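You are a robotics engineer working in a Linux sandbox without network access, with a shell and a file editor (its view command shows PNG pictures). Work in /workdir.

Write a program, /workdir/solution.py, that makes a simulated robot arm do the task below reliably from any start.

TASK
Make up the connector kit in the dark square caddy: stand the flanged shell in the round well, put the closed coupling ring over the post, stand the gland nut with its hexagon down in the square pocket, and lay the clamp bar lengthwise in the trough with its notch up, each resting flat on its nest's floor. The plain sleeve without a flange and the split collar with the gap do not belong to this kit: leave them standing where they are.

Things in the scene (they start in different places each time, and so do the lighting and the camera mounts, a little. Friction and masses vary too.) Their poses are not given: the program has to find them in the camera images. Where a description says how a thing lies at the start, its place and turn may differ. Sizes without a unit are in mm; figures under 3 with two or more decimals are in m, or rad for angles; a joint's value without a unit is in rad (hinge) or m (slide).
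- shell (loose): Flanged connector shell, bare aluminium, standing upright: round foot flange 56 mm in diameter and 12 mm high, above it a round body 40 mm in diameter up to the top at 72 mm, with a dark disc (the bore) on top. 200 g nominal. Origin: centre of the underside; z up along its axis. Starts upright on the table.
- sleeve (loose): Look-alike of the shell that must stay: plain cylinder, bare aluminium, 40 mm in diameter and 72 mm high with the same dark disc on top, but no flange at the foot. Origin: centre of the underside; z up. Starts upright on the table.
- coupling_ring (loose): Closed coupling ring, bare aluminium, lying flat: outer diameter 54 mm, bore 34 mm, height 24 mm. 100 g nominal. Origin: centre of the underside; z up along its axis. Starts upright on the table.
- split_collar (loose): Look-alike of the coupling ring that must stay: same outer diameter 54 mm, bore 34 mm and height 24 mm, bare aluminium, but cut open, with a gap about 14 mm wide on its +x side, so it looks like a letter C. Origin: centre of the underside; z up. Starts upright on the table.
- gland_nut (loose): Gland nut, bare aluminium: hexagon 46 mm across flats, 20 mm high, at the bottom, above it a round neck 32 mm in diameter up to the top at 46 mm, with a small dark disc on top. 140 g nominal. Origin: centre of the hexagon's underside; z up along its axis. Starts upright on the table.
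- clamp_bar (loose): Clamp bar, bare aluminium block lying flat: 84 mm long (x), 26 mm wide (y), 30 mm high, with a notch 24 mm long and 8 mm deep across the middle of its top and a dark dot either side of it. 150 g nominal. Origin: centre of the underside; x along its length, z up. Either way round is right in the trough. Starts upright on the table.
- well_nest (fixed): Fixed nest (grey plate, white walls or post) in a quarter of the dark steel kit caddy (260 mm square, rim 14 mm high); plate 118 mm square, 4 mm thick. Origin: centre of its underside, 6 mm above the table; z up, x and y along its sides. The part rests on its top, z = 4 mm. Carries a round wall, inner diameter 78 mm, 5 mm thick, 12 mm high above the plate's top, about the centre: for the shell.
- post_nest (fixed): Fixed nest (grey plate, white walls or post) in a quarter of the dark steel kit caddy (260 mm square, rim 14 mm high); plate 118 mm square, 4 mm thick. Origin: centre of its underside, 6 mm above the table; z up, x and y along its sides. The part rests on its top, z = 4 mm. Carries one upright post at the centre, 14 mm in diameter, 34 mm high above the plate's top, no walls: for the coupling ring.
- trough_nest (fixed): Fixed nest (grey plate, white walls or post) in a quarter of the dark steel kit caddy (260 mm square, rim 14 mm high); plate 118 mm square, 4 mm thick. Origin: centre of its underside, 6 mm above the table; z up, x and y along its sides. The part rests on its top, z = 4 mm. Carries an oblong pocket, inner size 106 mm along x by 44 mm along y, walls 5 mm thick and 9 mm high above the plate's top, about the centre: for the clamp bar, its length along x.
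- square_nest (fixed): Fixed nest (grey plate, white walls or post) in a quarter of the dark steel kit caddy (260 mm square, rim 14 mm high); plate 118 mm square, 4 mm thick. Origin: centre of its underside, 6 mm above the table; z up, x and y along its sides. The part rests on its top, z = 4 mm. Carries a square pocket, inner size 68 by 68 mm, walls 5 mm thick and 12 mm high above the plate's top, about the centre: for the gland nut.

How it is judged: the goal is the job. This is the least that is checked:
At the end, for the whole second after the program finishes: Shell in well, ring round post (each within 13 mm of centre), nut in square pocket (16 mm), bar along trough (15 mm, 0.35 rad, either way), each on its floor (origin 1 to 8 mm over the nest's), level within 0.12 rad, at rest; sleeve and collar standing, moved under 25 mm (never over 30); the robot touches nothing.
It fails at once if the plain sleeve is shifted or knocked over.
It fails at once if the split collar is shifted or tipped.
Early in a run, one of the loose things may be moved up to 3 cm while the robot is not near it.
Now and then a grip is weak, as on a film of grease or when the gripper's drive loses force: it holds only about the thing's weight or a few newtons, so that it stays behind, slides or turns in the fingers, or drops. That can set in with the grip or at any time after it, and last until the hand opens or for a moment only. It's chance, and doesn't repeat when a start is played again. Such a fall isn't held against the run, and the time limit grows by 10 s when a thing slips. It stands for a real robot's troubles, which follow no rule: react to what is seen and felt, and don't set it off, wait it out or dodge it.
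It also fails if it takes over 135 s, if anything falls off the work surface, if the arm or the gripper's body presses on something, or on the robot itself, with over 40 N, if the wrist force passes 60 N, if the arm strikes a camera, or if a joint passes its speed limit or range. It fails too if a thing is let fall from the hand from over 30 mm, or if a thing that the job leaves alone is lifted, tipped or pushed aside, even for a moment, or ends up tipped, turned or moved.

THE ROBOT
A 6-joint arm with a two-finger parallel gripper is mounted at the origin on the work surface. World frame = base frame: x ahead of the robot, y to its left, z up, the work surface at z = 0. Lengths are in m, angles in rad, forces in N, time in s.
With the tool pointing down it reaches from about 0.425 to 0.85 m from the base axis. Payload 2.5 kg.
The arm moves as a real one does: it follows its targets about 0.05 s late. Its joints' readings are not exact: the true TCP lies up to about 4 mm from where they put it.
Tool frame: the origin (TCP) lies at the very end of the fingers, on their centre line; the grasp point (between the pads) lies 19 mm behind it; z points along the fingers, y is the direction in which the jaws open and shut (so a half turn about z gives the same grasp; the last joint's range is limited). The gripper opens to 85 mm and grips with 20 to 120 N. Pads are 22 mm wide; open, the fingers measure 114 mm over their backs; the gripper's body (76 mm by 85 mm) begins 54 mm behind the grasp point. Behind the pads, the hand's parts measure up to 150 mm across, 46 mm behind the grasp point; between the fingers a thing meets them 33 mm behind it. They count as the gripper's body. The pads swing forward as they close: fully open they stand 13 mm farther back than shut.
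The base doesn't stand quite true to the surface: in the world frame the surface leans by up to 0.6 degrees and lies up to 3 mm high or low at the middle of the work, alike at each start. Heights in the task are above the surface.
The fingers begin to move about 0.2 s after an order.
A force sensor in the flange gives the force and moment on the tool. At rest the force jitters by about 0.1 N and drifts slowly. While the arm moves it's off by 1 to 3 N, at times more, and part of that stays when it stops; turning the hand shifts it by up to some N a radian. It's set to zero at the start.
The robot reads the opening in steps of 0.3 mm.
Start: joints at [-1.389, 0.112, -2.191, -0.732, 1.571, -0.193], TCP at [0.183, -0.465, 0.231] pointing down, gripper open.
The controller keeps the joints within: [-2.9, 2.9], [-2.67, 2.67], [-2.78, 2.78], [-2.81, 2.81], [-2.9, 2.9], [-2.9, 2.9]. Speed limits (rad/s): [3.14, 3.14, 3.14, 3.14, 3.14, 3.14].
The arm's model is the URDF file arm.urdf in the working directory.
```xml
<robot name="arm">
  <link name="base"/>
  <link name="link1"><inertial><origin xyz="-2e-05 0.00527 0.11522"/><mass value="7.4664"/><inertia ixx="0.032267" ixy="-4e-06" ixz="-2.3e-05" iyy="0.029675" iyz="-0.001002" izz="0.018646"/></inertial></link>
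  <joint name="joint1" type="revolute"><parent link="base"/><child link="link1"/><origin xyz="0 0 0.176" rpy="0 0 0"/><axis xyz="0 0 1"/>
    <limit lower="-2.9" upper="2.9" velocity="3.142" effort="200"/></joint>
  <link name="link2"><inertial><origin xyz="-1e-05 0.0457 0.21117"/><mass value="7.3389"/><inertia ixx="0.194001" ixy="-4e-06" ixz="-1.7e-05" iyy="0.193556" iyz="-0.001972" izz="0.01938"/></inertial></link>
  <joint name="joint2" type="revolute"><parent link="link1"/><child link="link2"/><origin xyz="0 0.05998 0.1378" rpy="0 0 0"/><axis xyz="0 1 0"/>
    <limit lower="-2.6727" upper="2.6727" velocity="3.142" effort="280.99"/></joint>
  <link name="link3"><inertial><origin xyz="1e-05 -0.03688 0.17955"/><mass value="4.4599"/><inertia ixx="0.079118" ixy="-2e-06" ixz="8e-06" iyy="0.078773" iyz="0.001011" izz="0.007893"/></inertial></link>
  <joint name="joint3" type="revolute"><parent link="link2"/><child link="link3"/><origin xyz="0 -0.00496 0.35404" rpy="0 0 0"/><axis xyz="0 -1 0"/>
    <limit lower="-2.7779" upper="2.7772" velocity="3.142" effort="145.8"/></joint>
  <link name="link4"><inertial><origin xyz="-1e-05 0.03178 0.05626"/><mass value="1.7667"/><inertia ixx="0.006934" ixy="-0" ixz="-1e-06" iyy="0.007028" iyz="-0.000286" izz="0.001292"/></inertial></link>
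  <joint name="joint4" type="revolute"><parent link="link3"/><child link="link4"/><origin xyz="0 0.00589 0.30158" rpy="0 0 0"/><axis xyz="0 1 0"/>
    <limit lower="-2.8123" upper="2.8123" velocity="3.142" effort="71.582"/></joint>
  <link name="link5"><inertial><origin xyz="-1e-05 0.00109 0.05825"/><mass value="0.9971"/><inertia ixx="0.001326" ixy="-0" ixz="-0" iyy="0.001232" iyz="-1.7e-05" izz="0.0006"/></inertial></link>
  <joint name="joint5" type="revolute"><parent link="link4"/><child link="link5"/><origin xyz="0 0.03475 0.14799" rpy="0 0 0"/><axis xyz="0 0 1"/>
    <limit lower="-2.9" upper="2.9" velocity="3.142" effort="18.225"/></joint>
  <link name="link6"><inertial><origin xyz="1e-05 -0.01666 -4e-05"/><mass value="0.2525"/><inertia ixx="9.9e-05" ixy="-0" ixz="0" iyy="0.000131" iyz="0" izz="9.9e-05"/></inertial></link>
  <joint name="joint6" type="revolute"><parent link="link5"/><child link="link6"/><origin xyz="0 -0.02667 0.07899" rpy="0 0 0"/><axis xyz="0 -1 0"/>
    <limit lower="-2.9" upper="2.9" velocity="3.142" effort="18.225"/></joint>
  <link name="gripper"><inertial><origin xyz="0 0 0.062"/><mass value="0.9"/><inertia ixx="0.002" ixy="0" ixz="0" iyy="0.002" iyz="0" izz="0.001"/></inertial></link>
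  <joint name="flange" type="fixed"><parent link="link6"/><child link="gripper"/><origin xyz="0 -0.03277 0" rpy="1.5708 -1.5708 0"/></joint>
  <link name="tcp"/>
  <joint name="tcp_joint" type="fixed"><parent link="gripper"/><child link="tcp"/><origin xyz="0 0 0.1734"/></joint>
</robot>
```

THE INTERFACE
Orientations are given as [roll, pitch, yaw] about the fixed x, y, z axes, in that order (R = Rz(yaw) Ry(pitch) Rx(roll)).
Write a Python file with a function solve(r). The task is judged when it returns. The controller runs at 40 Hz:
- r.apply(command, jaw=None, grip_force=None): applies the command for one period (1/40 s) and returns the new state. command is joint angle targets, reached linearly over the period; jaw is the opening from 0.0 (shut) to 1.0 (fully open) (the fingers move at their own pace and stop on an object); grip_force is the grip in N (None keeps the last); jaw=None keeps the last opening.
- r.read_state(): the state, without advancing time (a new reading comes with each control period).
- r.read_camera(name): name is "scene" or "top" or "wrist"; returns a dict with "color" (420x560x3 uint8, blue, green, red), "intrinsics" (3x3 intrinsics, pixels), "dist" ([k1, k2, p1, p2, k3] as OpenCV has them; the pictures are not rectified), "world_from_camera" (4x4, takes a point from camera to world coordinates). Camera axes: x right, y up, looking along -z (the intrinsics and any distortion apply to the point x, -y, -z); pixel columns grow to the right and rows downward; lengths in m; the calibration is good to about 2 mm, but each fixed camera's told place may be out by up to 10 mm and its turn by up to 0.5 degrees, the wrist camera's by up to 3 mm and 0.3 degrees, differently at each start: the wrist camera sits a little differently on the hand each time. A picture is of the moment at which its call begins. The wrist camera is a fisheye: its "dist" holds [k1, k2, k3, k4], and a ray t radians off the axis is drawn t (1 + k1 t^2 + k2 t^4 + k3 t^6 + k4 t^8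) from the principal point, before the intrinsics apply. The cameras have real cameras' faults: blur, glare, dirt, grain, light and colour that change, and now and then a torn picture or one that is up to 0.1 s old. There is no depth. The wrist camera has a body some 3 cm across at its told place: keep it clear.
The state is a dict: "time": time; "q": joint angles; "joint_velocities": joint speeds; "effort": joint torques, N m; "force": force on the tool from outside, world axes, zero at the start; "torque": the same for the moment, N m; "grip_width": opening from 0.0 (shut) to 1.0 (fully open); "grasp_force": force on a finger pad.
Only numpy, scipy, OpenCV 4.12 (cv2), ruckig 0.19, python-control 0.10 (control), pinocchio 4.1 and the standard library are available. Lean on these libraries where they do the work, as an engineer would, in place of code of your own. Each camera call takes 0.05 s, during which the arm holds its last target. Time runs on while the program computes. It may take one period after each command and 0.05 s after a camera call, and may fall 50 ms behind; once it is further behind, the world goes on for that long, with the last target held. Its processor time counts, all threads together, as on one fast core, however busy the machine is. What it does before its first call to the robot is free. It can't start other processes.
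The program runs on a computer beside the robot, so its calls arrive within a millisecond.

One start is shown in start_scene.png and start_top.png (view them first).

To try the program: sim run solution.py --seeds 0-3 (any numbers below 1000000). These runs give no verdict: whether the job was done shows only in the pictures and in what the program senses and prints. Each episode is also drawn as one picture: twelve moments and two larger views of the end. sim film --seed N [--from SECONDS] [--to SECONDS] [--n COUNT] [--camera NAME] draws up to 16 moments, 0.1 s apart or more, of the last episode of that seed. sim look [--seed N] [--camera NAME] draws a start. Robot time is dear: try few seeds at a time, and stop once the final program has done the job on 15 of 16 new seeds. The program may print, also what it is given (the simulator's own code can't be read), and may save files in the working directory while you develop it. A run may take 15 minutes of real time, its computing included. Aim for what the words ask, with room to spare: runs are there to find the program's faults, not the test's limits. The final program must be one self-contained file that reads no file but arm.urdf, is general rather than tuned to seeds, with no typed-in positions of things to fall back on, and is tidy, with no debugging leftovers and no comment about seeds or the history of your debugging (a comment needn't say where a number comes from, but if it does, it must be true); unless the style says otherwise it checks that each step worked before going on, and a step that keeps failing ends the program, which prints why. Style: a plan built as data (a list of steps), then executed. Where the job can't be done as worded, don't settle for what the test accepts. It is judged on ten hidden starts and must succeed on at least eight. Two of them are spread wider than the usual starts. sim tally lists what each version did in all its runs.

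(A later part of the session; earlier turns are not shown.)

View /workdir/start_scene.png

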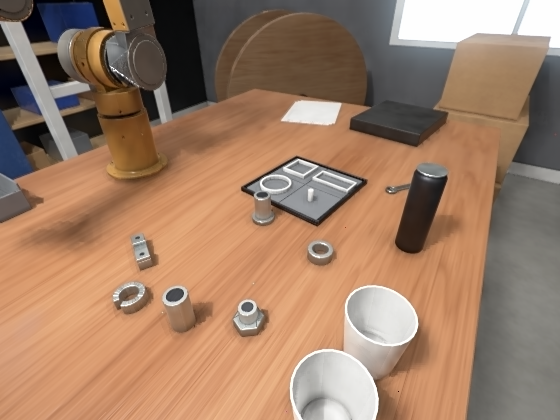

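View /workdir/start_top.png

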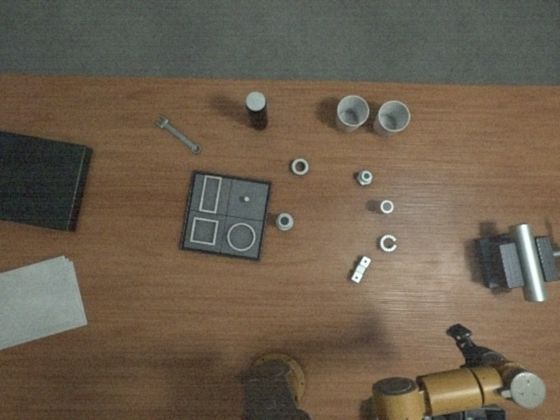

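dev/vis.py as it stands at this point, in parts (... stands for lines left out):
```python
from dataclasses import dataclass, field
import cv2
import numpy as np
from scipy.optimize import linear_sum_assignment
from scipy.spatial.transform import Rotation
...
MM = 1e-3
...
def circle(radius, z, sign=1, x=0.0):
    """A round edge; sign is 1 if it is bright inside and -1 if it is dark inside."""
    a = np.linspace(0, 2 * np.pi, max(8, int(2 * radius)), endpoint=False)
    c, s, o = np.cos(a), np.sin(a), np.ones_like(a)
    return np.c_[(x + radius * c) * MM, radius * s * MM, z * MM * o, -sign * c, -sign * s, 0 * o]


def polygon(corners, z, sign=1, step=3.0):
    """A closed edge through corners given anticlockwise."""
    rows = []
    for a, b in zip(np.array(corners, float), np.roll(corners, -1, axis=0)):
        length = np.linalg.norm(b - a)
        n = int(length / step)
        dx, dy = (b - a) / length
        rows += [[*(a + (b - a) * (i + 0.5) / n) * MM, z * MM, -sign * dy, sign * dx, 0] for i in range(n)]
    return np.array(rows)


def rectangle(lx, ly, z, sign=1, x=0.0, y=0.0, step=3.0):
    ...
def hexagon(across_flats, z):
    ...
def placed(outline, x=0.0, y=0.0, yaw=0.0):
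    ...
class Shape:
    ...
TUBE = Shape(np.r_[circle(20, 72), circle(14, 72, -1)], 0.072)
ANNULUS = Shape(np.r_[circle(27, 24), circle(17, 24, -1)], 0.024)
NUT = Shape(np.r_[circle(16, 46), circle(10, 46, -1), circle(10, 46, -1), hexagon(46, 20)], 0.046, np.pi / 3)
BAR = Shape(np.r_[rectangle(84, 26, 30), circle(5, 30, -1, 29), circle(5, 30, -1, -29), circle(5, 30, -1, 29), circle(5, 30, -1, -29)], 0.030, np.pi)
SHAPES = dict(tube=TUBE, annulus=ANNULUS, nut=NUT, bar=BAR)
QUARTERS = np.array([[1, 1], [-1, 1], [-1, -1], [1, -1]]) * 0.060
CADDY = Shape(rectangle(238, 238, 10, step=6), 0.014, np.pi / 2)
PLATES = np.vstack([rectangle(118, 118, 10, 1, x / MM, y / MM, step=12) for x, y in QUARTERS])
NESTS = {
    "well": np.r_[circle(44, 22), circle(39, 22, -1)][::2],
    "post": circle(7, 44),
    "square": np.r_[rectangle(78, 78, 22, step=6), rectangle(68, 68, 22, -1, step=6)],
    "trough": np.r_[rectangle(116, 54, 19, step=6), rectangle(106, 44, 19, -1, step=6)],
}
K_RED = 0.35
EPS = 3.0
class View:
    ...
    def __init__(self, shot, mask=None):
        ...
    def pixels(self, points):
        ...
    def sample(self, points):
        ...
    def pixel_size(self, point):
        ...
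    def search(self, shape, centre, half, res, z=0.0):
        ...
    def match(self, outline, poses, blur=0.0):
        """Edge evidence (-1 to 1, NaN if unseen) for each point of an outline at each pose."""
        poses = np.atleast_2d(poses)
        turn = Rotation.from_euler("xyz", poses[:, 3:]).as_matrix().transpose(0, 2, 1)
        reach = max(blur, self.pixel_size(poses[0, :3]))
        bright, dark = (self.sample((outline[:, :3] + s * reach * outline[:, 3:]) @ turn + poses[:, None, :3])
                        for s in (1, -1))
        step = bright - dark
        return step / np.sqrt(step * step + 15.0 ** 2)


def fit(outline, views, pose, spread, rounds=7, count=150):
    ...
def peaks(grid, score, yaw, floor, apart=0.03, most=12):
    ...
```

```bash
cd /workdir; cat > solution.py <<'E'
"""Make up the connector kit: shell, ring, nut and bar go into their nests in the caddy.

The overhead camera gives a rough map, the wrist camera tells the look-alikes apart and measures,
and the force sensor finds the table and the nests' floors.  The plan is a list of steps; each
step checks its own result and raises Setback if that is wrong.

A pose is (x, y, z, roll, pitch, yaw) with z up; the hand at zero angles points straight down.
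"""
from collections import Counter, deque
from dataclasses import dataclass

import cv2
import numpy as np
import pinocchio as pin
from ruckig import InputParameter, Ruckig, Trajectory
from scipy import ndimage, sparse
from scipy.optimize import linear_sum_assignment
from scipy.sparse.csgraph import dijkstra
from scipy.spatial.transform import Rotation

cv2.setNumThreads(1)

MM = 1e-3
PERIOD = 1 / 40
REACH = (0.43, 0.80)        # distances from the base axis that routes keep within
MAX_TURN = 2.5              # hand yaw either side of radial that the last joint allows
FULL_OPENING = 0.085
GRIP_FORCE = 45.0
HOVER = 0.115               # fingertip height that clears every part
SURVEY_HEIGHT = 0.23
NEST_FLOOR = 0.010          # above the table
TRAVEL_SPEED, CARRY_SPEED, APPROACH_SPEED, TOUCH_SPEED = 0.45, 0.20, 0.18, 0.015
TOUCH_FORCE, BUMP_FORCE = 5.5, 16.0
SURE_MATCH = 0.70           # edge score from which a match is believed
MAX_TRIES = 5


class Setback(Exception):
    """A step did not have the result it should."""


def pose_at(x, y, z=0.0, yaw=0.0):
    return np.array([x, y, z, 0.0, 0.0, yaw])


def raised(pose, dz):
    return pose + [0, 0, dz, 0, 0, 0]


def rotation(pose):
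    return Rotation.from_euler("xyz", pose[..., 3:]).as_matrix()


def to_world(pose, points):
    return points @ rotation(pose).T + pose[:3]


def azimuth(point):
    return np.arctan2(point[1], point[0])


def apart(a, b):
    """Horizontal distance."""
    return np.linalg.norm(a[..., :2] - b[..., :2], axis=-1)


def wrap(angle, period=2 * np.pi):
    return (angle + period / 2) % period - period / 2


# ------------------------------------------------------------------------------------ shapes
# An outline is an (n, 6) array: points on the edges of a thing's upward faces, each with the
# direction across the edge from its dark side to its bright side.  Sizes are given in mm.

def circle(radius, z, sign=1, x=0.0, step=3.0):
    """A round edge; sign is 1 if it is bright inside and -1 if it is dark inside."""
    a = np.linspace(0, 2 * np.pi, int(2 * np.pi * radius / step), endpoint=False)
    c, s, one = np.cos(a), np.sin(a), np.ones_like(a)
    return np.c_[(x + radius * c) * MM, radius * s * MM, z * MM * one, -sign * c, -sign * s, 0 * one]


def polygon(corners, z, sign=1, step=3.0):
    """A closed edge through corners given anticlockwise."""
    rows = []
    for a, b in zip(corners, np.roll(corners, -1, axis=0)):
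        length = np.linalg.norm(b - a)
        n = int(length / step)
        dx, dy = (b - a) / length
        rows += [[*(a + (b - a) * (i + 0.5) / n) * MM, z * MM, -sign * dy, sign * dx, 0] for i in range(n)]
    return np.array(rows)


def rectangle(length, width, z, sign=1, step=3.0):
    return polygon(np.array([[-1, -1], [1, -1], [1, 1], [-1, 1]]) * [length / 2, width / 2], z, sign, step)


def hexagon(across_flats, z):
    a = np.arange(6) * np.pi / 3
    return polygon(np.c_[np.cos(a), np.sin(a)] * across_flats / np.sqrt(3), z, step=4.0)


def moved(outline, pose):
    return np.c_[to_world(pose, outline[:, :3]), outline[:, 3:] @ rotation(pose).T]


@dataclass(frozen=True, eq=False)
class Shape:
    outline: np.ndarray
    period: float = 0.0     # turn after which the outline repeats; 0 if it is round

    @property
    def height(self):
        return self.outline[:, 2].max()

    @property
    def radius(self):
        return np.linalg.norm(self.outline[:, :2], axis=1).max()


TUBE = Shape(np.r_[circle(20, 72), circle(14, 72, -1)])
FLANGE = circle(28, 12)
RING_RIM = circle(27, 24)
ANNULUS = Shape(np.r_[RING_RIM, circle(17, 24, -1)])
NUT = Shape(np.r_[circle(16, 46), circle(10, 46, -1, step=1.5), hexagon(46, 20)], np.pi / 3)
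BAR = Shape(np.r_[rectangle(84, 26, 30), circle(5, 30, -1, 29, 1.5), circle(5, 30, -1, -29, 1.5)], np.pi)
LOOSE_SHAPES = {TUBE: 2, ANNULUS: 2, NUT: 1, BAR: 1}

CADDY = Shape(rectangle(238, 238, 10, step=6), np.pi / 2)
CADDY_RIM = rectangle(260, 260, 14, step=6)
QUARTERS = np.array([[1, 1], [-1, 1], [-1, -1], [1, -1]]) * 0.060
PLATES = np.vstack([moved(rectangle(118, 118, 10, step=10), pose_at(*q)) for q in QUARTERS])
NESTS = {
    "well": np.r_[circle(44, 22, step=6), circle(39, 22, -1, step=6)],
    "post": circle(7, 44),
    "square": np.r_[rectangle(78, 78, 22, step=6), rectangle(68, 68, 22, -1, step=6)],
    "trough": np.r_[rectangle(116, 54, 19, step=6), rectangle(106, 44, 19, -1, step=6)],
}


@dataclass(frozen=True)
class Handling:
    nest: str
    width: float    # between the pads
    tips: float     # fingertip height above the part's underside


KIT = {
    "shell": Handling("well", 0.040, 0.044),
    "ring": Handling("post", 0.054, 0.005),
    "nut": Handling("square", 0.032, 0.025),
    "bar": Handling("trough", 0.026, 0.011),
}


@dataclass(eq=False)
class Part:
    shape: Shape
    pose: np.ndarray
    name: str = "part"

    def body(self):
        """World points on its upper edges."""
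        outline = np.r_[self.shape.outline, FLANGE] if self.name == "shell" else self.shape.outline
        return to_world(self.pose, outline[:, :3])


# ------------------------------------------------------------------------------------ vision

class View:
    """A picture with its calibration.  Of three shots the median is kept, which drops torn ones."""

    def __init__(self, robot, camera, hidden=None):
        shots = [robot.read_camera(camera) for _ in range(3)]
        a, b, c = (shot["color"] for shot in shots)
        median = np.maximum(np.minimum(a, b), np.minimum(np.maximum(a, b), c))
        self.colour = cv2.GaussianBlur(median.astype(np.float32), (0, 0), 0.6)
        self.grey = self.colour[..., 0] - 0.35 * self.colour[..., 2]    # metal bright, wood dark
        if hidden is not None:
            self.grey[hidden] = np.nan
        self.K = np.array(shots[1]["intrinsics"], np.float32)
        self.dist = np.array(shots[1]["dist"], np.float32)
        pose = np.array(shots[1]["world_from_camera"])
        self.axes, self.eye = pose[:3, :3] * [1, -1, -1], pose[:3, 3]

    def rebase(self, pose):
        """Work from now on in the frame of the given pose."""
        turn = rotation(pose)
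        self.axes, self.eye = turn.T @ self.axes, turn.T @ (self.eye - pose[:3])

    def pixels(self, points):
        x, y, z = np.moveaxis(((points - self.eye) @ self.axes).astype(np.float32), -1, 0)
        r, k = np.sqrt(x * x + y * y) + 1e-9, self.dist
        if len(k) == 4:
            t = np.arctan2(r, z)
            t2 = t * t
            scale = t * (1 + t2 * (k[0] + t2 * (k[1] + t2 * (k[2] + t2 * k[3])))) / r
        else:
            t2 = (r / z) ** 2
            scale = (1 + t2 * (k[0] + t2 * (k[1] + t2 * k[4]))) / z
        return x * scale * self.K[0, 0] + self.K[0, 2], y * scale * self.K[1, 1] + self.K[1, 2]

    def sample(self, points, image=None):
        """Picture values at an (m, n, 3) array of points; NaN where they are out of sight."""
        image = self.grey if image is None else image
        return cv2.remap(image, *self.pixels(points), cv2.INTER_LINEAR, borderValue=np.nan)

    def pixel_size(self, point):
        return np.linalg.norm(point[:3] - self.eye) / self.K[0, 0]

    def match(self, outline, poses, blur=0.0):
        """Edge evidence (-1 to 1, NaN if unseen) for each point of an outline at each pose."""
        poses = np.atleast_2d(poses)
        turns = rotation(poses).transpose(0, 2, 1)
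        across = max(blur, self.pixel_size(poses[0])) * outline[:, 3:]
        bright, dark = (self.sample((outline[:, :3] + d) @ turns + poses[:, None, :3]) for d in (across, -across))
        return (bright - dark) / np.hypot(bright - dark, 15.0)

    def score(self, outline, pose):
        return np.nan_to_num(self.match(outline, pose)).mean()

    def sees(self, outline, pose):
        return np.isfinite(self.match(outline, pose)).mean() > 0.9

    def search(self, shape, centre, half, res, floor=SURE_MATCH):
        """Places (score, pose), best first, where an upright shape matches on a level patch."""
        pad = int(shape.radius / res) + 2
        grid = level_grid(centre, np.add(half, pad * res), res)
        slopes = {}
        for level in np.unique(shape.outline[:, 2]):
            flat = cv2.GaussianBlur(self.sample(grid + [0, 0, level]), (3, 3), 0.6)
            g = np.nan_to_num(np.dstack([cv2.Sobel(flat, -1, 1, 0), cv2.Sobel(flat, -1, 0, 1)]) / 8)
            slopes[level] = g / np.sqrt(g[..., :1] ** 2 + g[..., 1:] ** 2 + 9.0)
        yaws = np.linspace(0, shape.period, max(1, int(shape.period * shape.radius / (2 * res))), endpoint=False)
        scores = []
        for yaw in yaws:
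            outline, total = moved(shape.outline, pose_at(0, 0, 0, yaw)), 0
            for level, slope in slopes.items():
                edge = outline[np.isclose(outline[:, 2], level)]
                col, row = (np.rint(edge[:, :2] / res).astype(int) + pad).T
                kernel = np.zeros((2 * pad + 1, 2 * pad + 1, 2), np.float32)
                np.add.at(kernel, (row, col), edge[:, 3:5] / len(outline))
                total = total + cv2.matchTemplate(slope, kernel, cv2.TM_CCORR)
            scores.append(total)
        grid, best, turn = grid[pad:-pad, pad:-pad], np.max(scores, axis=0), yaws[np.argmax(scores, axis=0)]
        found = []
        while best.max() > floor:
            i = np.unravel_index(best.argmax(), best.shape)
            found.append((float(best[i]), pose_at(*grid[i], turn[i])))
            best[apart(grid, grid[i]) < 0.03] = 0
        return found

    def clutter(self, centre, half, known):
        """Points that may lie on things other than the table and the known convex point sets."""
        warmth = (self.colour[..., 2] - self.colour[..., 0]) / (self.colour.sum(axis=2) + 30)
        warmth = np.clip(600 * cv2.GaussianBlur(warmth, (0, 0), 0.8), 0, 255).astype(np.uint8)
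        foreign = (warmth < 0.4 * cv2.medianBlur(warmth, 81)).astype(np.uint8)
        for points in known:
            hull = cv2.convexHull(np.c_[self.pixels(points)].astype(np.int32))
            cv2.fillConvexPoly(foreign, hull, 0)
            cv2.polylines(foreign, [hull], True, 0, 12)
        foreign = cv2.morphologyEx(foreign, cv2.MORPH_OPEN, np.ones((7, 7))).astype(np.float32)
        grids = [level_grid([*centre[:2], height], half, 0.012) for height in (0.10, 0.19)]
        return np.vstack([grid[self.sample(grid, foreign) > 0.5] for grid in grids])


def level_grid(centre, half, res):
    nx, ny = (np.broadcast_to(half, 2) / res).astype(int)
    x, y = np.meshgrid(np.arange(-nx, nx + 1), np.arange(-ny, ny + 1))
    return np.dstack([x, y, 0 * x]) * res + np.asarray(centre)[:3]


def fit(outline, views, pose, spread, rounds=8, count=160):
    """Cross-entropy search about a pose for the one that best explains the views: (score, pose)."""
    rng = np.random.default_rng(0)
    mean, cov = np.array(pose, float), np.diag(np.square(spread))
    for i in range(rounds):
        poses = rng.multivariate_normal(mean, cov, count)
        blur = 3 * MM * 0.72 ** i
        score = sum(np.nan_to_num(view.match(outline, poses, blur)).mean(axis=1) for view in views)
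        elite = poses[np.argsort(-score)[:count // 8]]
        mean, cov = elite.mean(axis=0), 0.8 * np.cov(elite.T) + 0.2 * cov
    return np.mean([view.score(outline, mean) for view in views]), mean


def kit_evidence(view, part):
    """How much a tube shows a flange, or a ring no gap (about 0 to 1); None if the view can't tell."""
    if part.shape is ANNULUS:
        rim = np.nan_to_num(view.match(RING_RIM, part.pose)[0], nan=1.0)
        return ndimage.uniform_filter1d(rim, 3, mode="wrap").min()
    towards = view.eye - part.pose[:3]
    if np.hypot(*towards[:2]) < 0.2 * towards[2]:
        return None
    near_side = moved(FLANGE, pose_at(0, 0, 0, azimuth(towards)))[FLANGE[:, 0] > 5 * MM]
    rim = view.match(near_side, part.pose, 1.5 * MM)
    return rim.mean() if np.isfinite(rim).all() else None


def open_hand_mask():
    """The pixels of the wrist picture that the open gripper may cover."""
    mask = np.zeros((420, 560), bool)
    mask[268:, :148] = mask[268:, 320:] = mask[365:] = True
    return mask


# ------------------------------------------------------------------------------------ the arm

class Arm:
    """Moves the hand along paths of poses, watching the wrist force and the grip."""

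    def __init__(self, robot):
        self.model = pin.buildModelFromUrdf("arm.urdf")
        self.data = self.model.createData()
        self.tcp = self.model.getFrameId("tcp")
        self.robot = robot
        self.state = robot.read_state()
        self.q = np.array(self.state["q"])
        self.pose = self.measured_pose()
        self.opening = FULL_OPENING
        self.held_width = None
        self.forces = deque([self.state["force"]], maxlen=16)

    def placement(self, q):
        pin.framesForwardKinematics(self.model, self.data, q)
        return self.data.oMf[self.tcp]

    def measured_pose(self):
        tcp = self.placement(np.array(self.robot.read_state()["q"]))
        pose = np.r_[tcp.translation, pin.rpy.matrixToRpy(tcp.rotation * [1, -1, -1])]
        pose[5] = azimuth(pose) + wrap(pose[5] - azimuth(pose))
        return pose

    def joints_for(self, pose):
        goal = pin.SE3(pin.rpy.rpyToMatrix(*pose[3:]) * [1, -1, -1], pose[:3])
        q = self.q.copy()
        for _ in range(20):
            error = pin.log6(self.placement(q).actInv(goal)).vector
            if np.abs(error).max() < 1e-6:
                break
            q += np.linalg.solve(pin.computeFrameJacobian(self.model, self.data, q, self.tcp), error)
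        inside = np.all(q > self.model.lowerPositionLimit + 0.02) and np.all(q < self.model.upperPositionLimit - 0.02)
        if not inside or np.any(np.abs(q - self.q) > 0.9 * PERIOD * self.model.velocityLimit):
            raise Setback("the joints cannot follow the path")
        return q

    @property
    def width(self):
        return self.state["grip_width"] * FULL_OPENING

    def tick(self, pose):
        self.q, self.pose = self.joints_for(pose), pose
        self.state = self.robot.apply(self.q, self.opening / FULL_OPENING, GRIP_FORCE)
        self.forces.append(self.state["force"])
        if self.held_width and self.width < self.held_width - 4 * MM:
            self.held_width = None
            raise Setback("the part slipped out of the fingers")

    def wait(self, seconds):
        for _ in range(round(seconds / PERIOD)):
            self.tick(self.pose)

    def timed(self, poses, speed):
        """One pose per control period along a path, jerk-limited, from rest to rest."""
        path = np.vstack([self.pose, poses])
        weights = np.repeat([1.0, speed / 1.4], 3)      # turning is limited to 1.4 rad/s
        along = np.r_[0, np.cumsum(np.linalg.norm(np.diff(path, axis=0) * weights, axis=1) + 1e-9)]
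        request, profile = InputParameter(1), Trajectory(1)
        request.current_position, request.target_position = [0.0], [along[-1]]
        request.max_velocity, request.max_acceleration, request.max_jerk = [speed], [4 * speed], [30 * speed]
        Ruckig(1).calculate(request, profile)
        times = np.minimum(np.arange(PERIOD, profile.duration + PERIOD, PERIOD), profile.duration)
        reached = [profile.at_time(t)[0][0] for t in times]
        return np.column_stack([np.interp(reached, along, column) for column in path.T])

    def move(self, poses, speed):
        """Follow a path; on an unexpected force, back away along it."""
        done = [self.pose]
        self.forces = deque([self.state["force"]], maxlen=16)
        for pose in self.timed(poses, speed):
            self.tick(pose)
            done.append(pose)
            if np.linalg.norm(self.forces[-1] - self.forces[0]) > BUMP_FORCE:
                for back in done[-2:-10:-1]:
                    self.tick(back)
                raise Setback("the hand bumped into something")

    def lower_to_touch(self, lowest):
        """Creep down; the hand's height at contact, or None if there was none above the lowest."""
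        self.wait(0.1)
        rest = np.mean(list(self.forces)[-4:], axis=0)[2]
        while self.pose[2] > lowest:
            self.tick(raised(self.pose, -TOUCH_SPEED * PERIOD))
            if self.state["force"][2] - rest > TOUCH_FORCE:
                height = self.measured_pose()[2]
                self.tick(raised(self.pose, 2 * TOUCH_SPEED * PERIOD))
                return height
        return None

    def set_opening(self, opening):
        """Move the fingers and wait until they are there or have stopped on something."""
        self.opening, self.held_width = min(opening, FULL_OPENING), None
        widths = deque(maxlen=6)
        for i in range(80):
            self.tick(self.pose)
            widths.append(self.width)
            if abs(self.width - self.opening) < 1 * MM or i > 16 and np.ptp(widths) < 0.5 * MM:
                break


def pad_setback(opening):
    """How far the fingertips stand behind the TCP: each swings on a 57.5 mm link."""
    return 0.0572 - np.sqrt(0.0575 ** 2 - (opening / 2 - 0.0055) ** 2)


def hand_boxes(opening):
    """Fingers, knuckles, links, body and camera: centre x, y, half sizes x, y, height above the TCP."""
    return np.array([[0, 0, 0.012, opening / 2 + 0.015, 0.0],
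                     [0, 0, 0.020, opening / 2 + 0.033, 0.035],
                     [0, 0, 0.020, 0.072, 0.080],
                     [0, 0, 0.038, 0.043, 0.070],
                     [0.068, -0.021, 0.036, 0.020, 0.120]])


def hand_clearance(pose, opening, points):
    """Distance from the hand, and the space above it, to the nearest point; negative if inside."""
    local = (points[apart(points, pose) < 0.2] - pose[:3]) @ rotation(pose)
    boxes = hand_boxes(opening)[:, None]
    gaps = np.dstack([np.abs(local[:, :2] - boxes[..., :2]) - boxes[..., 2:4], boxes[..., 4] - local[:, 2]])
    return (np.linalg.norm(np.maximum(gaps, 0), axis=2) + np.minimum(gaps.max(axis=2), 0)).min(initial=1.0)


class FloorPlan:
    """A grid over the table round two points, for finding the cheapest way between them."""
    CELL = 0.01

    def __init__(self, start, goal):
        self.ends = np.array([start[:2], goal[:2]])
        self.grid = level_grid([*self.ends.mean(axis=0), 0], np.ptp(self.ends, axis=0) / 2 + 0.28, self.CELL)
        radius = np.linalg.norm(self.grid, axis=2)
        self.cost = 1 + 1000 * np.maximum(0, np.maximum(REACH[0] - radius, radius - REACH[1]))

    def cells(self, points):
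        col, row = np.rint((points[:, :2] - self.grid[0, 0, :2]) / self.CELL).astype(int).T
        inside = (row >= 0) & (row < self.cost.shape[0]) & (col >= 0) & (col < self.cost.shape[1])
        return (row[inside], col[inside]), inside

    def tallest_within(self, points, radius):
        heights = np.zeros(self.cost.shape, np.float32)
        cells, inside = self.cells(points)
        np.maximum.at(heights, cells, points[inside, 2])
        disc = np.linalg.norm(level_grid([0, 0, 0], radius, self.CELL), axis=2) <= radius
        return cv2.dilate(heights, disc.astype(np.uint8))

    def shun(self, points, distance, weight):
        free = np.ones(self.cost.shape, bool)
        free[self.cells(points)[0]] = False
        if not free.all():
            self.cost += weight * np.maximum(0, 1 - ndimage.distance_transform_edt(free) * self.CELL / distance) ** 2

    def way(self):
        """The cheapest path, smoothed, as (n, 2) points."""
        index = np.arange(self.cost.size).reshape(self.cost.shape)
        inner, cost = index[1:-1, 1:-1].ravel(), self.cost.ravel()
        steps = [(0, 1), (1, 0), (1, 1), (1, -1)]
        rows = np.tile(inner, len(steps))
        cols = np.concatenate([inner + r * index.shape[1] + c for r, c in steps])
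        weights = np.repeat(np.linalg.norm(steps, axis=1), len(inner)) * (cost[rows] + cost[cols])
        start, goal = index[self.cells(self.ends)[0]]
        graph = sparse.csr_matrix((weights, (rows, cols)), shape=(index.size, index.size))
        before = dijkstra(graph, directed=False, indices=goal, return_predecessors=True)[1]
        chain = [start]
        while chain[-1] != goal:
            chain.append(before[chain[-1]])
        path = np.vstack([self.ends[0], self.grid.reshape(-1, 3)[chain[1:-1], :2], self.ends[1]])
        path = np.pad(path, ((8, 8), (0, 0)), "reflect", reflect_type="odd")
        return ndimage.gaussian_filter1d(path, 2.0, axis=0)[8:-8]


def along_way(way, start, goal):
    """Poses through the points of a way, with height and angles changing evenly."""
    poses = np.linspace(start, goal, len(way))
    poses[:, :2] = way
    return poses


# ------------------------------------------------------------------------------------ the job

class Job:
    """What is known about the table, and the actions that the plan's steps name."""
    AREA = (np.array([0.5, 0.0, 0.0]), (0.38, 0.72))    # centre and half sizes of what the arm can serve

    def __init__(self, robot):
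        self.robot = robot
        self.open_hand = open_hand_mask()
        self.arm = Arm(robot)
        self.parts = []
        self.caddy = None
        self.nests = {}                 # name: pose in the caddy's frame
        self.clutter = None
        self.top_offset = np.zeros(3)   # corrects the overhead camera's told place
        self.slope = np.zeros(3)        # table height = slope . (x, y, 1)
        self.held = None                # the part in the fingers
        self.grip = None                # its pose in the hand's frame

    # -- knowledge

    def part(self, name):
        return next(part for part in self.parts if part.name == name)

    def table(self, point):
        return self.slope @ [point[0], point[1], 1]

    def in_caddy(self, point, margin=0.0):
        return np.abs((point[:3] - self.caddy[:3]) @ rotation(self.caddy))[:2].max() < 0.12 + margin

    def ground(self, point):
        return self.table(point) + NEST_FLOOR * self.in_caddy(point)

    def nest_pose(self, name):
        """Pose of a nest's centre at the level of the table."""
        return pose_at(*to_world(self.caddy, self.nests[name][:3]), self.caddy[5] + self.nests[name][5])

    def obstacles(self, but=None):
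        fixed = [to_world(self.caddy, CADDY_RIM[:, :3])]
        fixed += [to_world(self.nest_pose(name), outline[:, :3]) for name, outline in NESTS.items()]
        return np.vstack(fixed + [part.body() for part in self.parts if part is not but])

    def look(self, camera="wrist"):
        self.arm.wait(0.2)
        view = View(self.robot, camera, self.open_hand if camera == "wrist" and not self.held else None)
        if camera == "top":
            view.eye = view.eye + self.top_offset
        return view

    def find_near(self, view, part, distance):
        """The part's pose as seen standing near its last place, or None."""
        centre = np.r_[part.pose[:2], self.ground(part.pose)]
        for _, pose in view.search(part.shape, centre, distance, max(1.5 * MM, 0.75 * view.pixel_size(centre))):
            if all(apart(pose, other.pose) > 0.035 for other in self.parts if other is not part):
                pose[2] = self.ground(pose)
                spread = [2 * MM, 2 * MM, 0, 0, 0, 0.04 * bool(part.shape.period)]
                return fit(part.shape.outline, [view], pose, spread)[1]
        return None

    def track(self, view, tolerance=0.0):
        """Update the parts in view that are off by more than the tolerance; returns those seen."""
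        seen = []
        for part in self.parts:
            if part is not self.held and view.sees(part.shape.outline, part.pose):
                pose = self.find_near(view, part, 0.05)
                if pose is not None:
                    seen.append(part)
                    if apart(pose, part.pose) >= tolerance:
                        part.pose = pose
        return seen

    # -- moving about

    def travel(self, goal):
        """Take the empty hand up, over the parts and round the clutter to a pose."""
        start = self.arm.pose.copy()
        if start[2] < HOVER:
            start[2] = HOVER + self.table(start)
            self.arm.move(start, APPROACH_SPEED)
        self.arm.opening = FULL_OPENING
        plan = FloorPlan(start, goal)
        plan.shun(self.clutter, 0.14, 50)
        self.arm.move(along_way(plan.way(), start, goal), TRAVEL_SPEED)

    def view_pose(self, point, height, turn=0.0):
        radius = np.clip(np.hypot(*point[:2]), REACH[0], 0.66)
        direction = azimuth(point)
        return pose_at(radius * np.cos(direction), radius * np.sin(direction), height, direction + turn)

    def roominess(self, poses, opening, obstacles):
        """A mark for the room round the hand at the poses; room beyond a safe gap earns nothing."""
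        solid = min(hand_clearance(pose, opening, obstacles) for pose in poses)
        doubtful = min(hand_clearance(pose, opening, self.clutter) for pose in poses)
        return min(solid, 0.025) + 0.4 * min(doubtful, 0.03)

    def hand_yaws(self, point, axis=None):
        """Hand yaws possible at a point: any, or those along an axis."""
        radial = azimuth(point)
        turns = np.linspace(-MAX_TURN, MAX_TURN, 31) if axis is None else wrap(axis - radial + np.array([0, np.pi]))
        return radial + turns[np.abs(turns) <= MAX_TURN]

    def grasp_pose(self, part):
        """The grasp with the most room round the hand, and the opening to approach it with."""
        handling, obstacles = KIT[part.name], self.obstacles(but=part)
        opening = handling.width + 0.018
        point = to_world(part.pose, np.array([0, 0, handling.tips - pad_setback(handling.width)]))
        poses = [pose_at(*point, yaw) for yaw in self.hand_yaws(point, part.pose[5] if part.shape is BAR else None)]
        return max(poses, key=lambda pose: self.roominess([pose], opening, obstacles)
                   - 0.002 * abs(pose[5] - azimuth(pose)) - 0.001 * abs(pose[5] - self.arm.pose[5])), opening

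    # -- survey steps

    def map_table(self):
        """Find the caddy, its nests, the six parts and the clutter in the overhead picture."""
        view = self.look("top")
        caddies = view.search(CADDY, *self.AREA, 4 * MM, floor=0.65)
        if not caddies:
            raise Setback("the caddy is not in the overhead picture")
        self.caddy = fit(PLATES, [view], caddies[0][1], [3 * MM, 3 * MM, 0, 0, 0, 0.02])[1]
        places = [[pose_at(*quarter, 0, yaw) for yaw in (0, np.pi / 2)] for quarter in QUARTERS]
        scores = np.array([[[view.score(moved(outline, place), self.caddy) for place in pair] for pair in places]
                           for outline in NESTS.values()])
        nests, quarters = linear_sum_assignment(scores.max(axis=2), maximize=True)
        if np.sort(scores.max(axis=2)[nests, quarters])[1] < 0.4:
            raise Setback("the nests cannot be told apart")
        self.nests = {name: places[q][scores[n, q].argmax()] for name, n, q in zip(NESTS, nests, quarters)}

        matches = [(score, shape, pose) for shape in LOOSE_SHAPES
                   for score, pose in view.search(shape, *self.AREA, 2.5 * MM, floor=0.6)]
        self.parts = []
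        for _, shape, pose in sorted(matches, key=lambda match: -match[0]):
            wanted = sum(part.shape is shape for part in self.parts) < LOOSE_SHAPES[shape]
            if wanted and not self.in_caddy(pose, 0.02) and all(apart(pose, part.pose) > 0.045 for part in self.parts):
                self.parts.append(Part(shape, pose))
        if len(self.parts) < sum(LOOSE_SHAPES.values()):
            raise Setback(f"only {len(self.parts)} of the six parts are in the overhead picture")
        known = [part.body() for part in self.parts] + [to_world(self.caddy, CADDY_RIM[:, :3])]
        self.clutter = view.clutter(self.AREA[0], (0.45, 0.8), known)

    def identify_parts(self):
        """See every part with the wrist camera and tell the kit's parts from their look-alikes."""
        rough = {part: part.pose[:3] for part in self.parts}
        evidence = {part: [] for part in self.parts}
        visits = Counter()
        while unknown := [part for part in self.parts if not evidence[part]]:
            target = min(unknown, key=lambda part: apart(part.pose, self.arm.pose))
            if visits[target] == 3:
                raise Setback("a part cannot be made out with the wrist camera")
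            turn = (0.0, 0.9, -0.9)[visits[target]]
            visits[target] += 1
            self.travel(self.view_pose(target.pose, SURVEY_HEIGHT, turn))
            view = self.look()
            for part in self.track(view):
                value = kit_evidence(view, part) if LOOSE_SHAPES[part.shape] == 2 else 1.0
                if value is not None:
                    evidence[part].append(value)
        for shape, names in ((TUBE, ("sleeve", "shell")), (ANNULUS, ("collar", "ring")), (NUT, ("nut",)), (BAR, ("bar",))):
            ranked = sorted((part for part in self.parts if part.shape is shape), key=lambda p: np.mean(evidence[p]))
            if len(ranked) == 2 and np.mean(evidence[ranked[1]]) - np.mean(evidence[ranked[0]]) < 0.25:
                raise Setback(f"the {names[1]} cannot be told from the {names[0]}")
            for part, name in zip(ranked, names):
                part.name = name
        self.top_offset += np.median([part.pose[:3] - rough[part] for part in self.parts], axis=0)
        print({p.name: (np.round(evidence[p], 2).tolist(), np.round(p.pose[:2], 3).tolist()) for p in self.parts})  # DEBUG

    def touch_table(self):
        """Feel the table's height with the shut fingers at a free spot among the parts."""
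        self.track(self.look("top"), 8 * MM)
        middle = np.mean([self.part(name).pose for name in KIT], axis=0)
        plan = FloorPlan(middle, middle)
        plan.cost += apart(plan.grid, middle) / 0.05 + 2 * apart(plan.grid, self.arm.pose)
        plan.shun(self.obstacles(), 0.11, 200)
        plan.shun(self.clutter, 0.2, 200)
        plan.cost[apart(plan.grid, self.caddy) < 0.25] = np.inf
        spot = plan.grid.reshape(-1, 3)[plan.cost.argmin()]
        above = pose_at(*spot[:2], HOVER, azimuth(spot))
        self.travel(above)
        self.arm.opening = 0.0
        self.track(self.look())
        self.arm.set_opening(0.0)
        low = pose_at(*spot[:2], 0.016, above[5])
        if hand_clearance(low, 0.0, self.obstacles()) < 0.01:
            raise Setback("the spot to touch is not free")
        self.arm.move(low, APPROACH_SPEED)
        height = self.arm.lower_to_touch(-0.015)
        if height is None:
            raise Setback("the table was not felt")
        self.touched = np.r_[spot[:2], height]
        self.slope = np.array([0, 0, height])

    def measure_caddy(self):
        """Measure the caddy with the wrist camera; its height and the touch give the table's lean."""
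        self.travel(self.view_pose(self.caddy, SURVEY_HEIGHT, np.random.uniform(-0.3, 0.3)))
        view = self.look()
        pose = fit(PLATES, [view], pose_at(*(self.caddy + np.r_[self.top_offset, 0, 0, 0])[:2], self.slope[2], self.caddy[5]),
                   [8 * MM, 8 * MM, 3 * MM, 0, 0, 0.02])[1]
        score, pose = fit(PLATES, [view], pose, [2 * MM, 2 * MM, 3 * MM, 0, 0, 0.005])
        print("caddy", score, pose.round(4), self.touched.round(4))  # DEBUG
        if score < 0.55:
            raise Setback("the caddy does not match its shape in the wrist picture")
        self.caddy = pose
        run = pose[:3] - self.touched
        lean = run[:2] * run[2] / (run[:2] @ run[:2])
        self.slope = np.r_[lean, self.touched[2] - lean @ self.touched[:2]]
        for part in self.parts:
            part.pose[2] = self.table(part.pose)
        self.track(self.look("top"), 8 * MM)

    # -- steps for one part

    def locate(self, part):
        """Measure the part and its neighbours from just above it."""
        self.track(self.look("top"), 8 * MM)
        above = self.grasp_pose(part)[0]
        above[2] = self.table(above) + HOVER
        self.travel(above)
        self.arm.set_opening(FULL_OPENING)
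        if part not in self.track(self.look()):
            raise Setback("the part is not where it was")
        self.track(self.look("top"), 8 * MM)

    def grasp(self, part):
        pose, opening = self.grasp_pose(part)
        room = hand_clearance(pose, opening, self.obstacles(but=part))
        print("room", round(room, 4), "turn", round(pose[5] - azimuth(pose), 2))  # DEBUG
        if room < 2 * MM:
            raise Setback("there is no room for the fingers")
        self.arm.opening = opening
        self.arm.move(np.r_[pose[:2], self.arm.pose[2], pose[3:]], APPROACH_SPEED)
        self.arm.set_opening(opening)
        self.arm.move(pose, APPROACH_SPEED)
        self.arm.set_opening(0.0)
        print("grip", round(self.arm.width, 4), round(self.arm.state["grasp_force"], 1))  # DEBUG
        if abs(self.arm.width - KIT[part.name].width) > 3 * MM:
            raise Setback(f"the fingers stopped {self.arm.width / MM:.0f} mm apart")
        self.arm.held_width, self.held = self.arm.width, part
        self.grip = pose_at(0, 0, part.pose[2] - pose[2], part.pose[5] - pose[5])
        self.grip = self.grip_seen(part)

    def grip_seen(self, part):
        """The held part's pose in the hand's frame, from the wrist camera."""
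        view = self.look()
        view.rebase(self.arm.measured_pose())
        score, pose = fit(part.shape.outline, [view], self.grip, [3 * MM, 2 * MM, 3 * MM, 0, 0, 0.02 * bool(part.shape.period)], rounds=12)
        print("in hand", round(score, 2), (pose * 1000).round(1), "was", (self.grip * 1000).round(1))  # DEBUG
        return pose

    def lift(self, part):
        self.arm.move(raised(self.arm.pose, 0.012), APPROACH_SPEED)
        self.grip_seen(part)

    def carry(self, part):
        """Carry the part low, round what stands on the table, to just above its nest."""
        handling, start = KIT[part.name], self.arm.pose.copy()
        nest, obstacles = self.nest_pose(handling.nest), self.obstacles(but=part)
        hang = handling.tips - pad_setback(handling.width)
        slide = part.shape.height - handling.tips       # the farthest it can sink and still be held
        plan = FloorPlan(start, nest)
        lowest = self.table(start) + hang + slide + 0.012
        load = max(part.shape.radius, np.hypot(0.012, handling.width / 2 + 0.015))
        height = np.maximum(lowest, plan.tallest_within(obstacles, load + 0.014) + hang + slide + 0.002)
        for x, y, half_x, half_y, bottom in hand_boxes(handling.width)[1:]:
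            reach = np.hypot(abs(x) + half_x, abs(y) + half_y) + 0.012
            height = np.maximum(height, plan.tallest_within(obstacles, reach) + 0.008 - bottom)
        plan.cost += 100 * (height - lowest)
        plan.shun(self.clutter, 0.16, 40)
        for other in self.parts:
            if other is not part:
                plan.shun(other.body(), 0.12, 4 if other.name in KIT else 16)
        way = plan.way()
        heights = ndimage.maximum_filter1d(height[plan.cells(way)[0]], 9, mode="nearest")
        heights = ndimage.gaussian_filter1d(heights, 2.0, mode="nearest")

        def path_to(yaw):
            offset = to_world(pose_at(0, 0, 0, yaw), self.grip[:3])
            poses = along_way(way, start, pose_at(0, 0, 0, yaw))
            poses[:, :2] -= np.linspace([0, 0], offset[:2], len(way))
            poses[:, 2] = heights
            return poses

        def merit(poses):
            seated = np.r_[poses[-1, :2], nest[2] + NEST_FLOOR + hang, poses[-1, 3:]]
            others = np.vstack([other.body() for other in self.parts if other is not part])
            return (self.roominess([*poses[::5], seated], handling.width + 0.012, others)
                    - 0.002 * abs(poses[-1, 5] - azimuth(nest)) - 0.001 * abs(poses[-1, 5] - start[5]))

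        yaws = self.hand_yaws(nest, nest[5] - self.grip[5] if part.shape is BAR else None)
        path = max(map(path_to, yaws), key=merit)
        print("carry", len(path), "under", ((heights - hang) * 1000).round()[::5], "turn", round(path[-1, 5] - azimuth(nest), 2))  # DEBUG
        self.arm.move(path[0], APPROACH_SPEED)
        self.arm.move(path[1:], CARRY_SPEED)
        self.grip_seen(part)

    def seat(self, part):
        """Lower the part until it is felt to stand on its nest's floor."""
        floor = self.nest_pose(KIT[part.name].nest)[2] + NEST_FLOOR - self.grip[2]
        height = self.arm.lower_to_touch(floor - 6 * MM)
        print("seat", None if height is None else round((height - floor) * 1000, 1))  # DEBUG
        self.grip_seen(part)  # DEBUG

    def release(self, part):
        self.arm.set_opening(KIT[part.name].width + 0.012)
        nest = self.nest_pose(KIT[part.name].nest)
        part.pose, self.held = raised(nest, NEST_FLOOR), None
        self.arm.move(np.r_[self.arm.pose[:2], self.table(nest) + HOVER, self.arm.pose[3:]], APPROACH_SPEED)

    def verify(self, part):
        self.arm.set_opening(FULL_OPENING)
        nest = self.nest_pose(KIT[part.name].nest)
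        view = self.look()
        if part not in self.track(view):
            raise Setback("the part is not seen in its nest")
        print("placed", ((part.pose - nest)[:2] * 1000).round(1), round(wrap(part.pose[5] - nest[5], np.pi), 3), round(view.score(part.shape.outline, part.pose), 2))  # DEBUG

    def recover(self, part):
        if self.held:
            if self.arm.held_width:
                self.arm.lower_to_touch(self.ground(self.arm.pose))
            part.pose = pose_at(*self.arm.pose[:2], self.ground(self.arm.pose), self.arm.pose[5] + self.grip[5])
            self.held = None
        if part:
            self.arm.set_opening(KIT[part.name].width + 0.018)
            self.arm.move(np.r_[self.arm.pose[:2], self.table(self.arm.pose) + HOVER, self.arm.pose[3:]], APPROACH_SPEED)


# ------------------------------------------------------------------------------------ the plan

@dataclass(frozen=True)
class Step:
    action: str             # a method of Job
    part: str = None
    fallback: str = None    # the action to go back to after a setback; by default this one


SURVEY = [Step("map_table"), Step("identify_parts", fallback="map_table"), Step("touch_table"), Step("measure_caddy")]
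TRANSFER = ["locate", "grasp", "lift", "carry", "seat", "release", "verify"]


def assembly_plan(job):
    """The parts nearest the caddy go first, which clears the way for the others."""
    order = sorted(KIT, key=lambda name: apart(job.part(name).pose, job.caddy))
    return [Step(action, name, "locate") for name in order for action in TRANSFER]


def execute(job, plan):
    """Run the steps in order, going back after a setback; False if one keeps failing."""
    tries, i = Counter(), 0
    while i < len(plan):
        step = plan[i]
        part = job.part(step.part) if step.part else None
        print(f"{job.robot.read_state()['time']:.1f} {step.action} {step.part}")  # DEBUG
        try:
            getattr(job, step.action)(*[part] if part else [])
            i += 1
        except Setback as setback:
            tries[step.part] += 1
            print(f"{step.action} {step.part or ''}: {setback}")
            job.recover(part)
            if tries[step.part] == MAX_TRIES:
                print("Giving up.")
                return False
            i = next(k for k, s in enumerate(plan) if (s.action, s.part) == (step.fallback or step.action, step.part))
    return True


def solve(r):
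    job = Job(r)
    if execute(job, SURVEY) and execute(job, assembly_plan(job)):
        print("The kit is made up.")
E
cat > dev/wrap.py <<'E'
import pickle, time, os, numpy as np, cv2, traceback, sys, types
M=types.ModuleType('sol'); sys.modules['sol']=M
exec(compile(open('solution.py').read(),'solution.py','exec'),M.__dict__)
class R:
    def __init__(s,r): s.r=r; s.log=[]; s.shots=[]; s.n=0
    def apply(s,*a,**k):
        st=s.r.apply(*a,**k); s.log.append((st['time'],st['grip_width'],st['grasp_force'],*st['force'],*st['q'],a[1])); return st
    def read_state(s): return s.r.read_state()
    def read_camera(s,n):
        c=s.r.read_camera(n); s.n+=1
        if s.n%3==2: st=s.r.read_state(); s.shots.append(dict(c,name=n,t=st['time'],q=st['q']))
        return c
def solve(r):
    w=R(r)
    try: M.solve(w)
    except Exception: print(traceback.format_exc())
    f='data/r_%d.pkl'%(time.time()*1000%1e9); pickle.dump((np.array(w.log),w.shots),open(f,'wb')); print(f)
E
sim run dev/wrap.py --seeds 1-2
```

```text
seed 1: ran (78.85 s, 1.68 s of it while the program computed)
  peaks (forces smoothed over 0.04 s; joint_speed as a share of its limit): {'wrist_N': 13.5, 'joint_speed': 0.47}
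  printed:
    0.0 map_table None
    1.4 identify_parts None
    {'ring': ([0.7799999713897705, 0.800000011920929], [0.587, -0.135]), 'collar': ([-0.05000000074505806, -0.15000000596046448], [0.463, -0.173]), 'sleeve': ([-0.09000000357627869], [0.43, -0.055]), 'bar': ([1.0], [0.647, 0.062]), 'nut': ([1.0, 1.0], [0.366, -0.308]), 'shell': ([0.9599999785423279, 0.8299999833106995], [0.485, -0.306])}
    5.7 touch_table None
    9.5 measure_caddy None
    measure_caddy : the hand bumped into something
    10.1 measure_caddy None
    caddy 0.78434557 [ 0.4206  0.3456  0.008  -0.      0.      0.2647] [ 0.5491 -0.006   0.0047]
    13.2 locate bar
    16.2 grasp bar
    room 0.123 turn -1.0
    grip 0.0245 49.4
    in hand 0.58 [ 7.0000e-01  2.5000e+00 -9.8000e+00  0.0000e+00  0.0000e+00  3.1419e+03] was [   0.     0.   -10.8    0.     0.  3141.6]
    18.5 lift bar
    in hand 0.58 [ 8.0000e-01  2.6000e+00 -9.5000e+00  0.0000e+00  0.0000e+00  3.1414e+03] was [ 7.0000e-01  2.5000e+00 -9.8000e+00  0.0000e+00  0.0000e+00  3.1419e+03]
    19.2 carry bar
    carry 25 under [36. 36. 43. 48. 48.] turn -0.29
    in hand 0.46 [-2.0000e-01  3.0000e+00 -1.0700e+01  0.0000e+00  0.0000e+00  3.1417e+03] was [ 7.0000e-01  2.5000e+00 -9.8000e+00  0.0000e+00  0.0000e+00  3.1419e+03]
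    22.2 seat bar
    seat 0.5
    in hand 0.53 [-5.0000e-01  2.9000e+00 -1.1100e+01  0.0000e+00  0.0000e+00  3.1439e+03] was [ 7.0000e-01  2.5000e+00 -9.8000e+00  0.0000e+00  0.0000e+00  3.1419e+03]
    24.8 release bar
    26.0 verify bar
    placed [1.  0.9] 0.0 0.84
    26.9 locate ring
    29.5 grasp ring
    room 0.069 turn 0.0
    grip 0.0527 47.6
    in hand 0.55 [ -2.3   3.6  -4.4  -0.    0.  226.3] was [  0.    0.   -1.1   0.    0.  226.3]
    31.6 lift ring
    in hand 0.55 [ -2.5   3.3  -8.8  -0.    0.  226.3] was [ -2.3   3.6  -4.4  -0.    0.  226.3]
    32.4 carry ring
    carry 53 under [35. 35. 35. 35. 35. 41. 51. 51. 56. 72. 73.] turn 0.0
    in hand 0.46 [ -5.2   4.6 -11.9  -0.    0.  226.3] was [ -2.3   3.6  -4.4  -0.    0.  226.3]
    36.9 seat ring
    seat 0.9
    in hand 0.4 [ -5.2   4.5 -12.3  -0.    0.  226.3] was [ -2.3   3.6  -4.4  -0.    0.  226.3]
    40.8 release ring
    42.1 verify ring
    placed [3.5 3.4] 1.306 0.45
    42.8 locate nut
    46.3 grasp nut
    room 0.0448 turn 0.0
    grip 0.0303 46.9
    in hand 0.63 [  -4.2    3.8  -29.8    0.     0.  1470.6] was [   0.     0.   -24.3    0.     0.  1516.5]
    48.5 lift nut
    in hand 0.6 [  -3.8    3.7  -29.     0.     0.  1478.4] was [  -4.2    3.8  -29.8    0.     0.  1470.6]
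    49.2 carry nut
    carry 104 under [36. 36. 37. 37. 37. 36. 36. 36. 36. 36. 36. 36. 36. 36. 36. 46. 53. 53.
     64. 70. 57.] turn -1.33
    in hand 0.63 [  -4.8    3.9  -30.2    0.     0.  1476.3] was [  -4.2    3.8  -29.8    0.     0.  1470.6]
    56.3 seat nut
    seat -3.8
    in hand 0.6 [  -4.5    3.9  -30.3    0.     0.  1504.5] was [  -4.2    3.8  -29.8    0.     0.  1470.6]
    59.1 release nut
    60.3 verify nut
    placed [ 2.6 -1.5] 0.552 0.7
    61.2 locate shell
    64.3 grasp shell
    room 0.084 turn 0.0
    grip 0.0385 47.4
    in hand 0.83 [ -3.2   3.6 -46.4   0.    0.  596.3] was [  0.    0.  -42.4   0.    0.  596.3]
    66.4 lift shell
    in hand 0.84 [ -3.    3.6 -46.    0.    0.  596.3] was [ -3.2   3.6 -46.4   0.    0.  596.3]
    67.2 carry shell
    carry 65 under [42. 42. 42. 42. 42. 42. 42. 42. 42. 43. 53. 60. 60.] turn 0.0
    in hand 0.61 [ -2.8   3.7 -45.7   0.    0.  596.3] was [ -3.2   3.6 -46.4   0.    0.  596.3]
    72.3 seat shell
    seat -4.1
    in hand 0.57 [ -2.8   3.4 -45.5   0.    0.  596.3] was [ -3.2   3.6 -46.4   0.    0.  596.3]
    75.7 release shell
    76.8 verify shell
    placed [3.4 1.1] -0.265 0.65
    The kit is made up.
    data/r_214972376.pkl
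seed 2: ran (83.41 s, 1.71 s of it while the program computed)
  peaks (forces smoothed over 0.04 s; joint_speed as a share of its limit): {'wrist_N': 12.52, 'joint_speed': 0.54}
  printed:
    0.0 map_table None
    1.4 identify_parts None
    {'ring': ([0.800000011920929, 0.7799999713897705], [0.457, -0.034]), 'bar': ([1.0], [0.456, -0.133]), 'shell': ([0.9599999785423279], [0.355, -0.237]), 'sleeve': ([0.019999999552965164], [0.651, -0.008]), 'collar': ([-0.3499999940395355, 0.14000000059604645], [0.572, -0.367]), 'nut': ([1.0, 1.0], [0.629, -0.269])}
    6.0 touch_table None
    10.4 measure_caddy None
    measure_caddy : the hand bumped into something
    11.0 measure_caddy None
    caddy 0.81915265 [ 0.5108  0.3364  0.0071 -0.     -0.      1.3195] [ 0.4842 -0.2583  0.0028]
    14.6 locate ring
    17.1 grasp ring
    room 0.0294 turn 0.83
    grip 0.0517 48.2
    in hand 0.78 [  -4.7    1.2   -7.1    0.     0.  -751. ] was [   0.     0.    -1.1    0.     0.  -751. ]
    19.3 lift ring
    in hand 0.78 [  -5.     1.   -20.2    0.     0.  -751. ] was [  -4.7    1.2   -7.1    0.     0.  -751. ]
    20.1 carry ring
    carry 45 under [35. 35. 35. 40. 48. 50. 50. 63. 72.] turn 0.0
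    carry ring: the part slipped out of the fingers
    22.0 locate ring
    23.4 grasp ring
    room 0.0287 turn 0.83
    grip 0.0512 49.9
    in hand 0.59 [  -4.3    1.3   -7.     0.     0.  -750.4] was [   0.     0.    -1.1    0.     0.  -750.4]
    25.6 lift ring
    in hand 0.59 [  -4.5    1.1   -7.2    0.     0.  -750.4] was [  -4.3    1.3   -7.     0.     0.  -750.4]
    26.4 carry ring
    carry 45 under [35. 35. 35. 40. 48. 50. 50. 63. 72.] turn 0.0
    in hand 0.48 [  -4.8    1.5   -7.8    0.     0.  -750.4] was [  -4.3    1.3   -7.     0.     0.  -750.4]
    29.9 seat ring
    seat -3.4
    in hand 0.51 [  -4.3    1.6   -6.5    0.     0.  -750.4] was [  -4.3    1.3   -7.     0.     0.  -750.4]
    34.0 release ring
    35.2 verify ring
    placed [3.4 1.3] -1.319 0.55
    36.0 locate bar
    38.9 grasp bar
    room 0.0537 turn -0.1
    grip 0.0245 50.1
    in hand 0.61 [-1.800e+00  4.000e-01 -1.210e+01  0.000e+00  0.000e+00  3.138e+03] was [   0.     0.   -10.8    0.     0.  3141.6]
    41.2 lift bar
    in hand 0.55 [-1.5000e+00  3.0000e-01 -1.1600e+01  0.0000e+00  0.0000e+00  3.1391e+03] was [-1.800e+00  4.000e-01 -1.210e+01  0.000e+00  0.000e+00  3.138e+03]
    42.0 carry bar
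    carry 57 under [35. 35. 35. 35. 35. 38. 42. 42. 43. 49. 50. 50.] turn -0.82
    in hand 0.5 [-1.9000e+00  4.0000e-01 -1.2400e+01  0.0000e+00  0.0000e+00  3.1409e+03] was [-1.800e+00  4.000e-01 -1.210e+01  0.000e+00  0.000e+00  3.138e+03]
    46.4 seat bar
    seat 0.7
    in hand 0.53 [-1.7000e+00  3.0000e-01 -1.2200e+01  0.0000e+00  0.0000e+00  3.1365e+03] was [-1.800e+00  4.000e-01 -1.210e+01  0.000e+00  0.000e+00  3.138e+03]
    49.1 release bar
    50.3 verify bar
    placed [1.2 0.1] 0.001 0.86
    51.2 locate shell
    54.2 grasp shell
    room 1.0 turn 0.0
    grip 0.0385 47.4
    in hand 0.6 [ -2.1   0.6 -44.9   0.    0.  589.2] was [  0.    0.  -42.4   0.    0.  589.2]
    56.3 lift shell
    in hand 0.61 [ -2.5   0.8 -45.5   0.    0.  589.2] was [ -2.1   0.6 -44.9   0.    0.  589.2]
    57.0 carry shell
    carry 52 under [43. 43. 43. 43. 43. 43. 43. 49. 58. 59. 59.] turn 0.0
    in hand 0.58 [ -3.    1.  -45.7   0.    0.  589.2] was [ -2.1   0.6 -44.9   0.    0.  589.2]
    61.3 seat shell
    seat -1.6
    in hand 0.52 [-1.500e+00  3.000e-01 -4.310e+01  0.000e+00  0.000e+00  5.892e+02] was [ -2.1   0.6 -44.9   0.    0.  589.2]
    64.7 release shell
    65.7 verify shell
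    placed [1.8 0.4] 0.251 0.72
    66.5 locate nut
    69.6 grasp nut
    room 0.045 turn -0.5
    grip 0.0303 47.2
    in hand 0.67 [-2.2000e+00  1.0000e+00 -2.7900e+01  0.0000e+00  0.0000e+00  1.3556e+03] was [   0.     0.   -24.3    0.     0.  1364.8]
    71.8 lift nut
    in hand 0.66 [-2.1000e+00  1.0000e+00 -2.7600e+01  0.0000e+00  0.0000e+00  1.3551e+03] was [-2.2000e+00  1.0000e+00 -2.7900e+01  0.0000e+00  0.0000e+00  1.3556e+03]
    72.6 carry nut
    carry 57 under [36. 36. 36. 36. 36. 36. 36. 36. 41. 50. 52. 52.] turn 0.0
    in hand 0.53 [-2.1000e+00  9.0000e-01 -2.7600e+01  0.0000e+00  0.0000e+00  1.3994e+03] was [-2.2000e+00  1.0000e+00 -2.7900e+01  0.0000e+00  0.0000e+00  1.3556e+03]
    77.3 seat nut
    seat -2.7
    in hand 0.5 [-1.200e+00  8.000e-01 -2.600e+01  0.000e+00  0.000e+00  1.401e+03] was [-2.2000e+00  1.0000e+00 -2.7900e+01  0.0000e+00  0.0000e+00  1.3556e+03]
    80.1 release nut
    81.3 verify nut
    placed [3.4 1. ] -0.414 0.71
    The kit is made up.
    data/r_214984899.pkl
seed 1 drawn, picture: /workdir/pics/film_12_1.png
seed 2 drawn, picture: /workdir/pics/film_12_2.png
2 run
```

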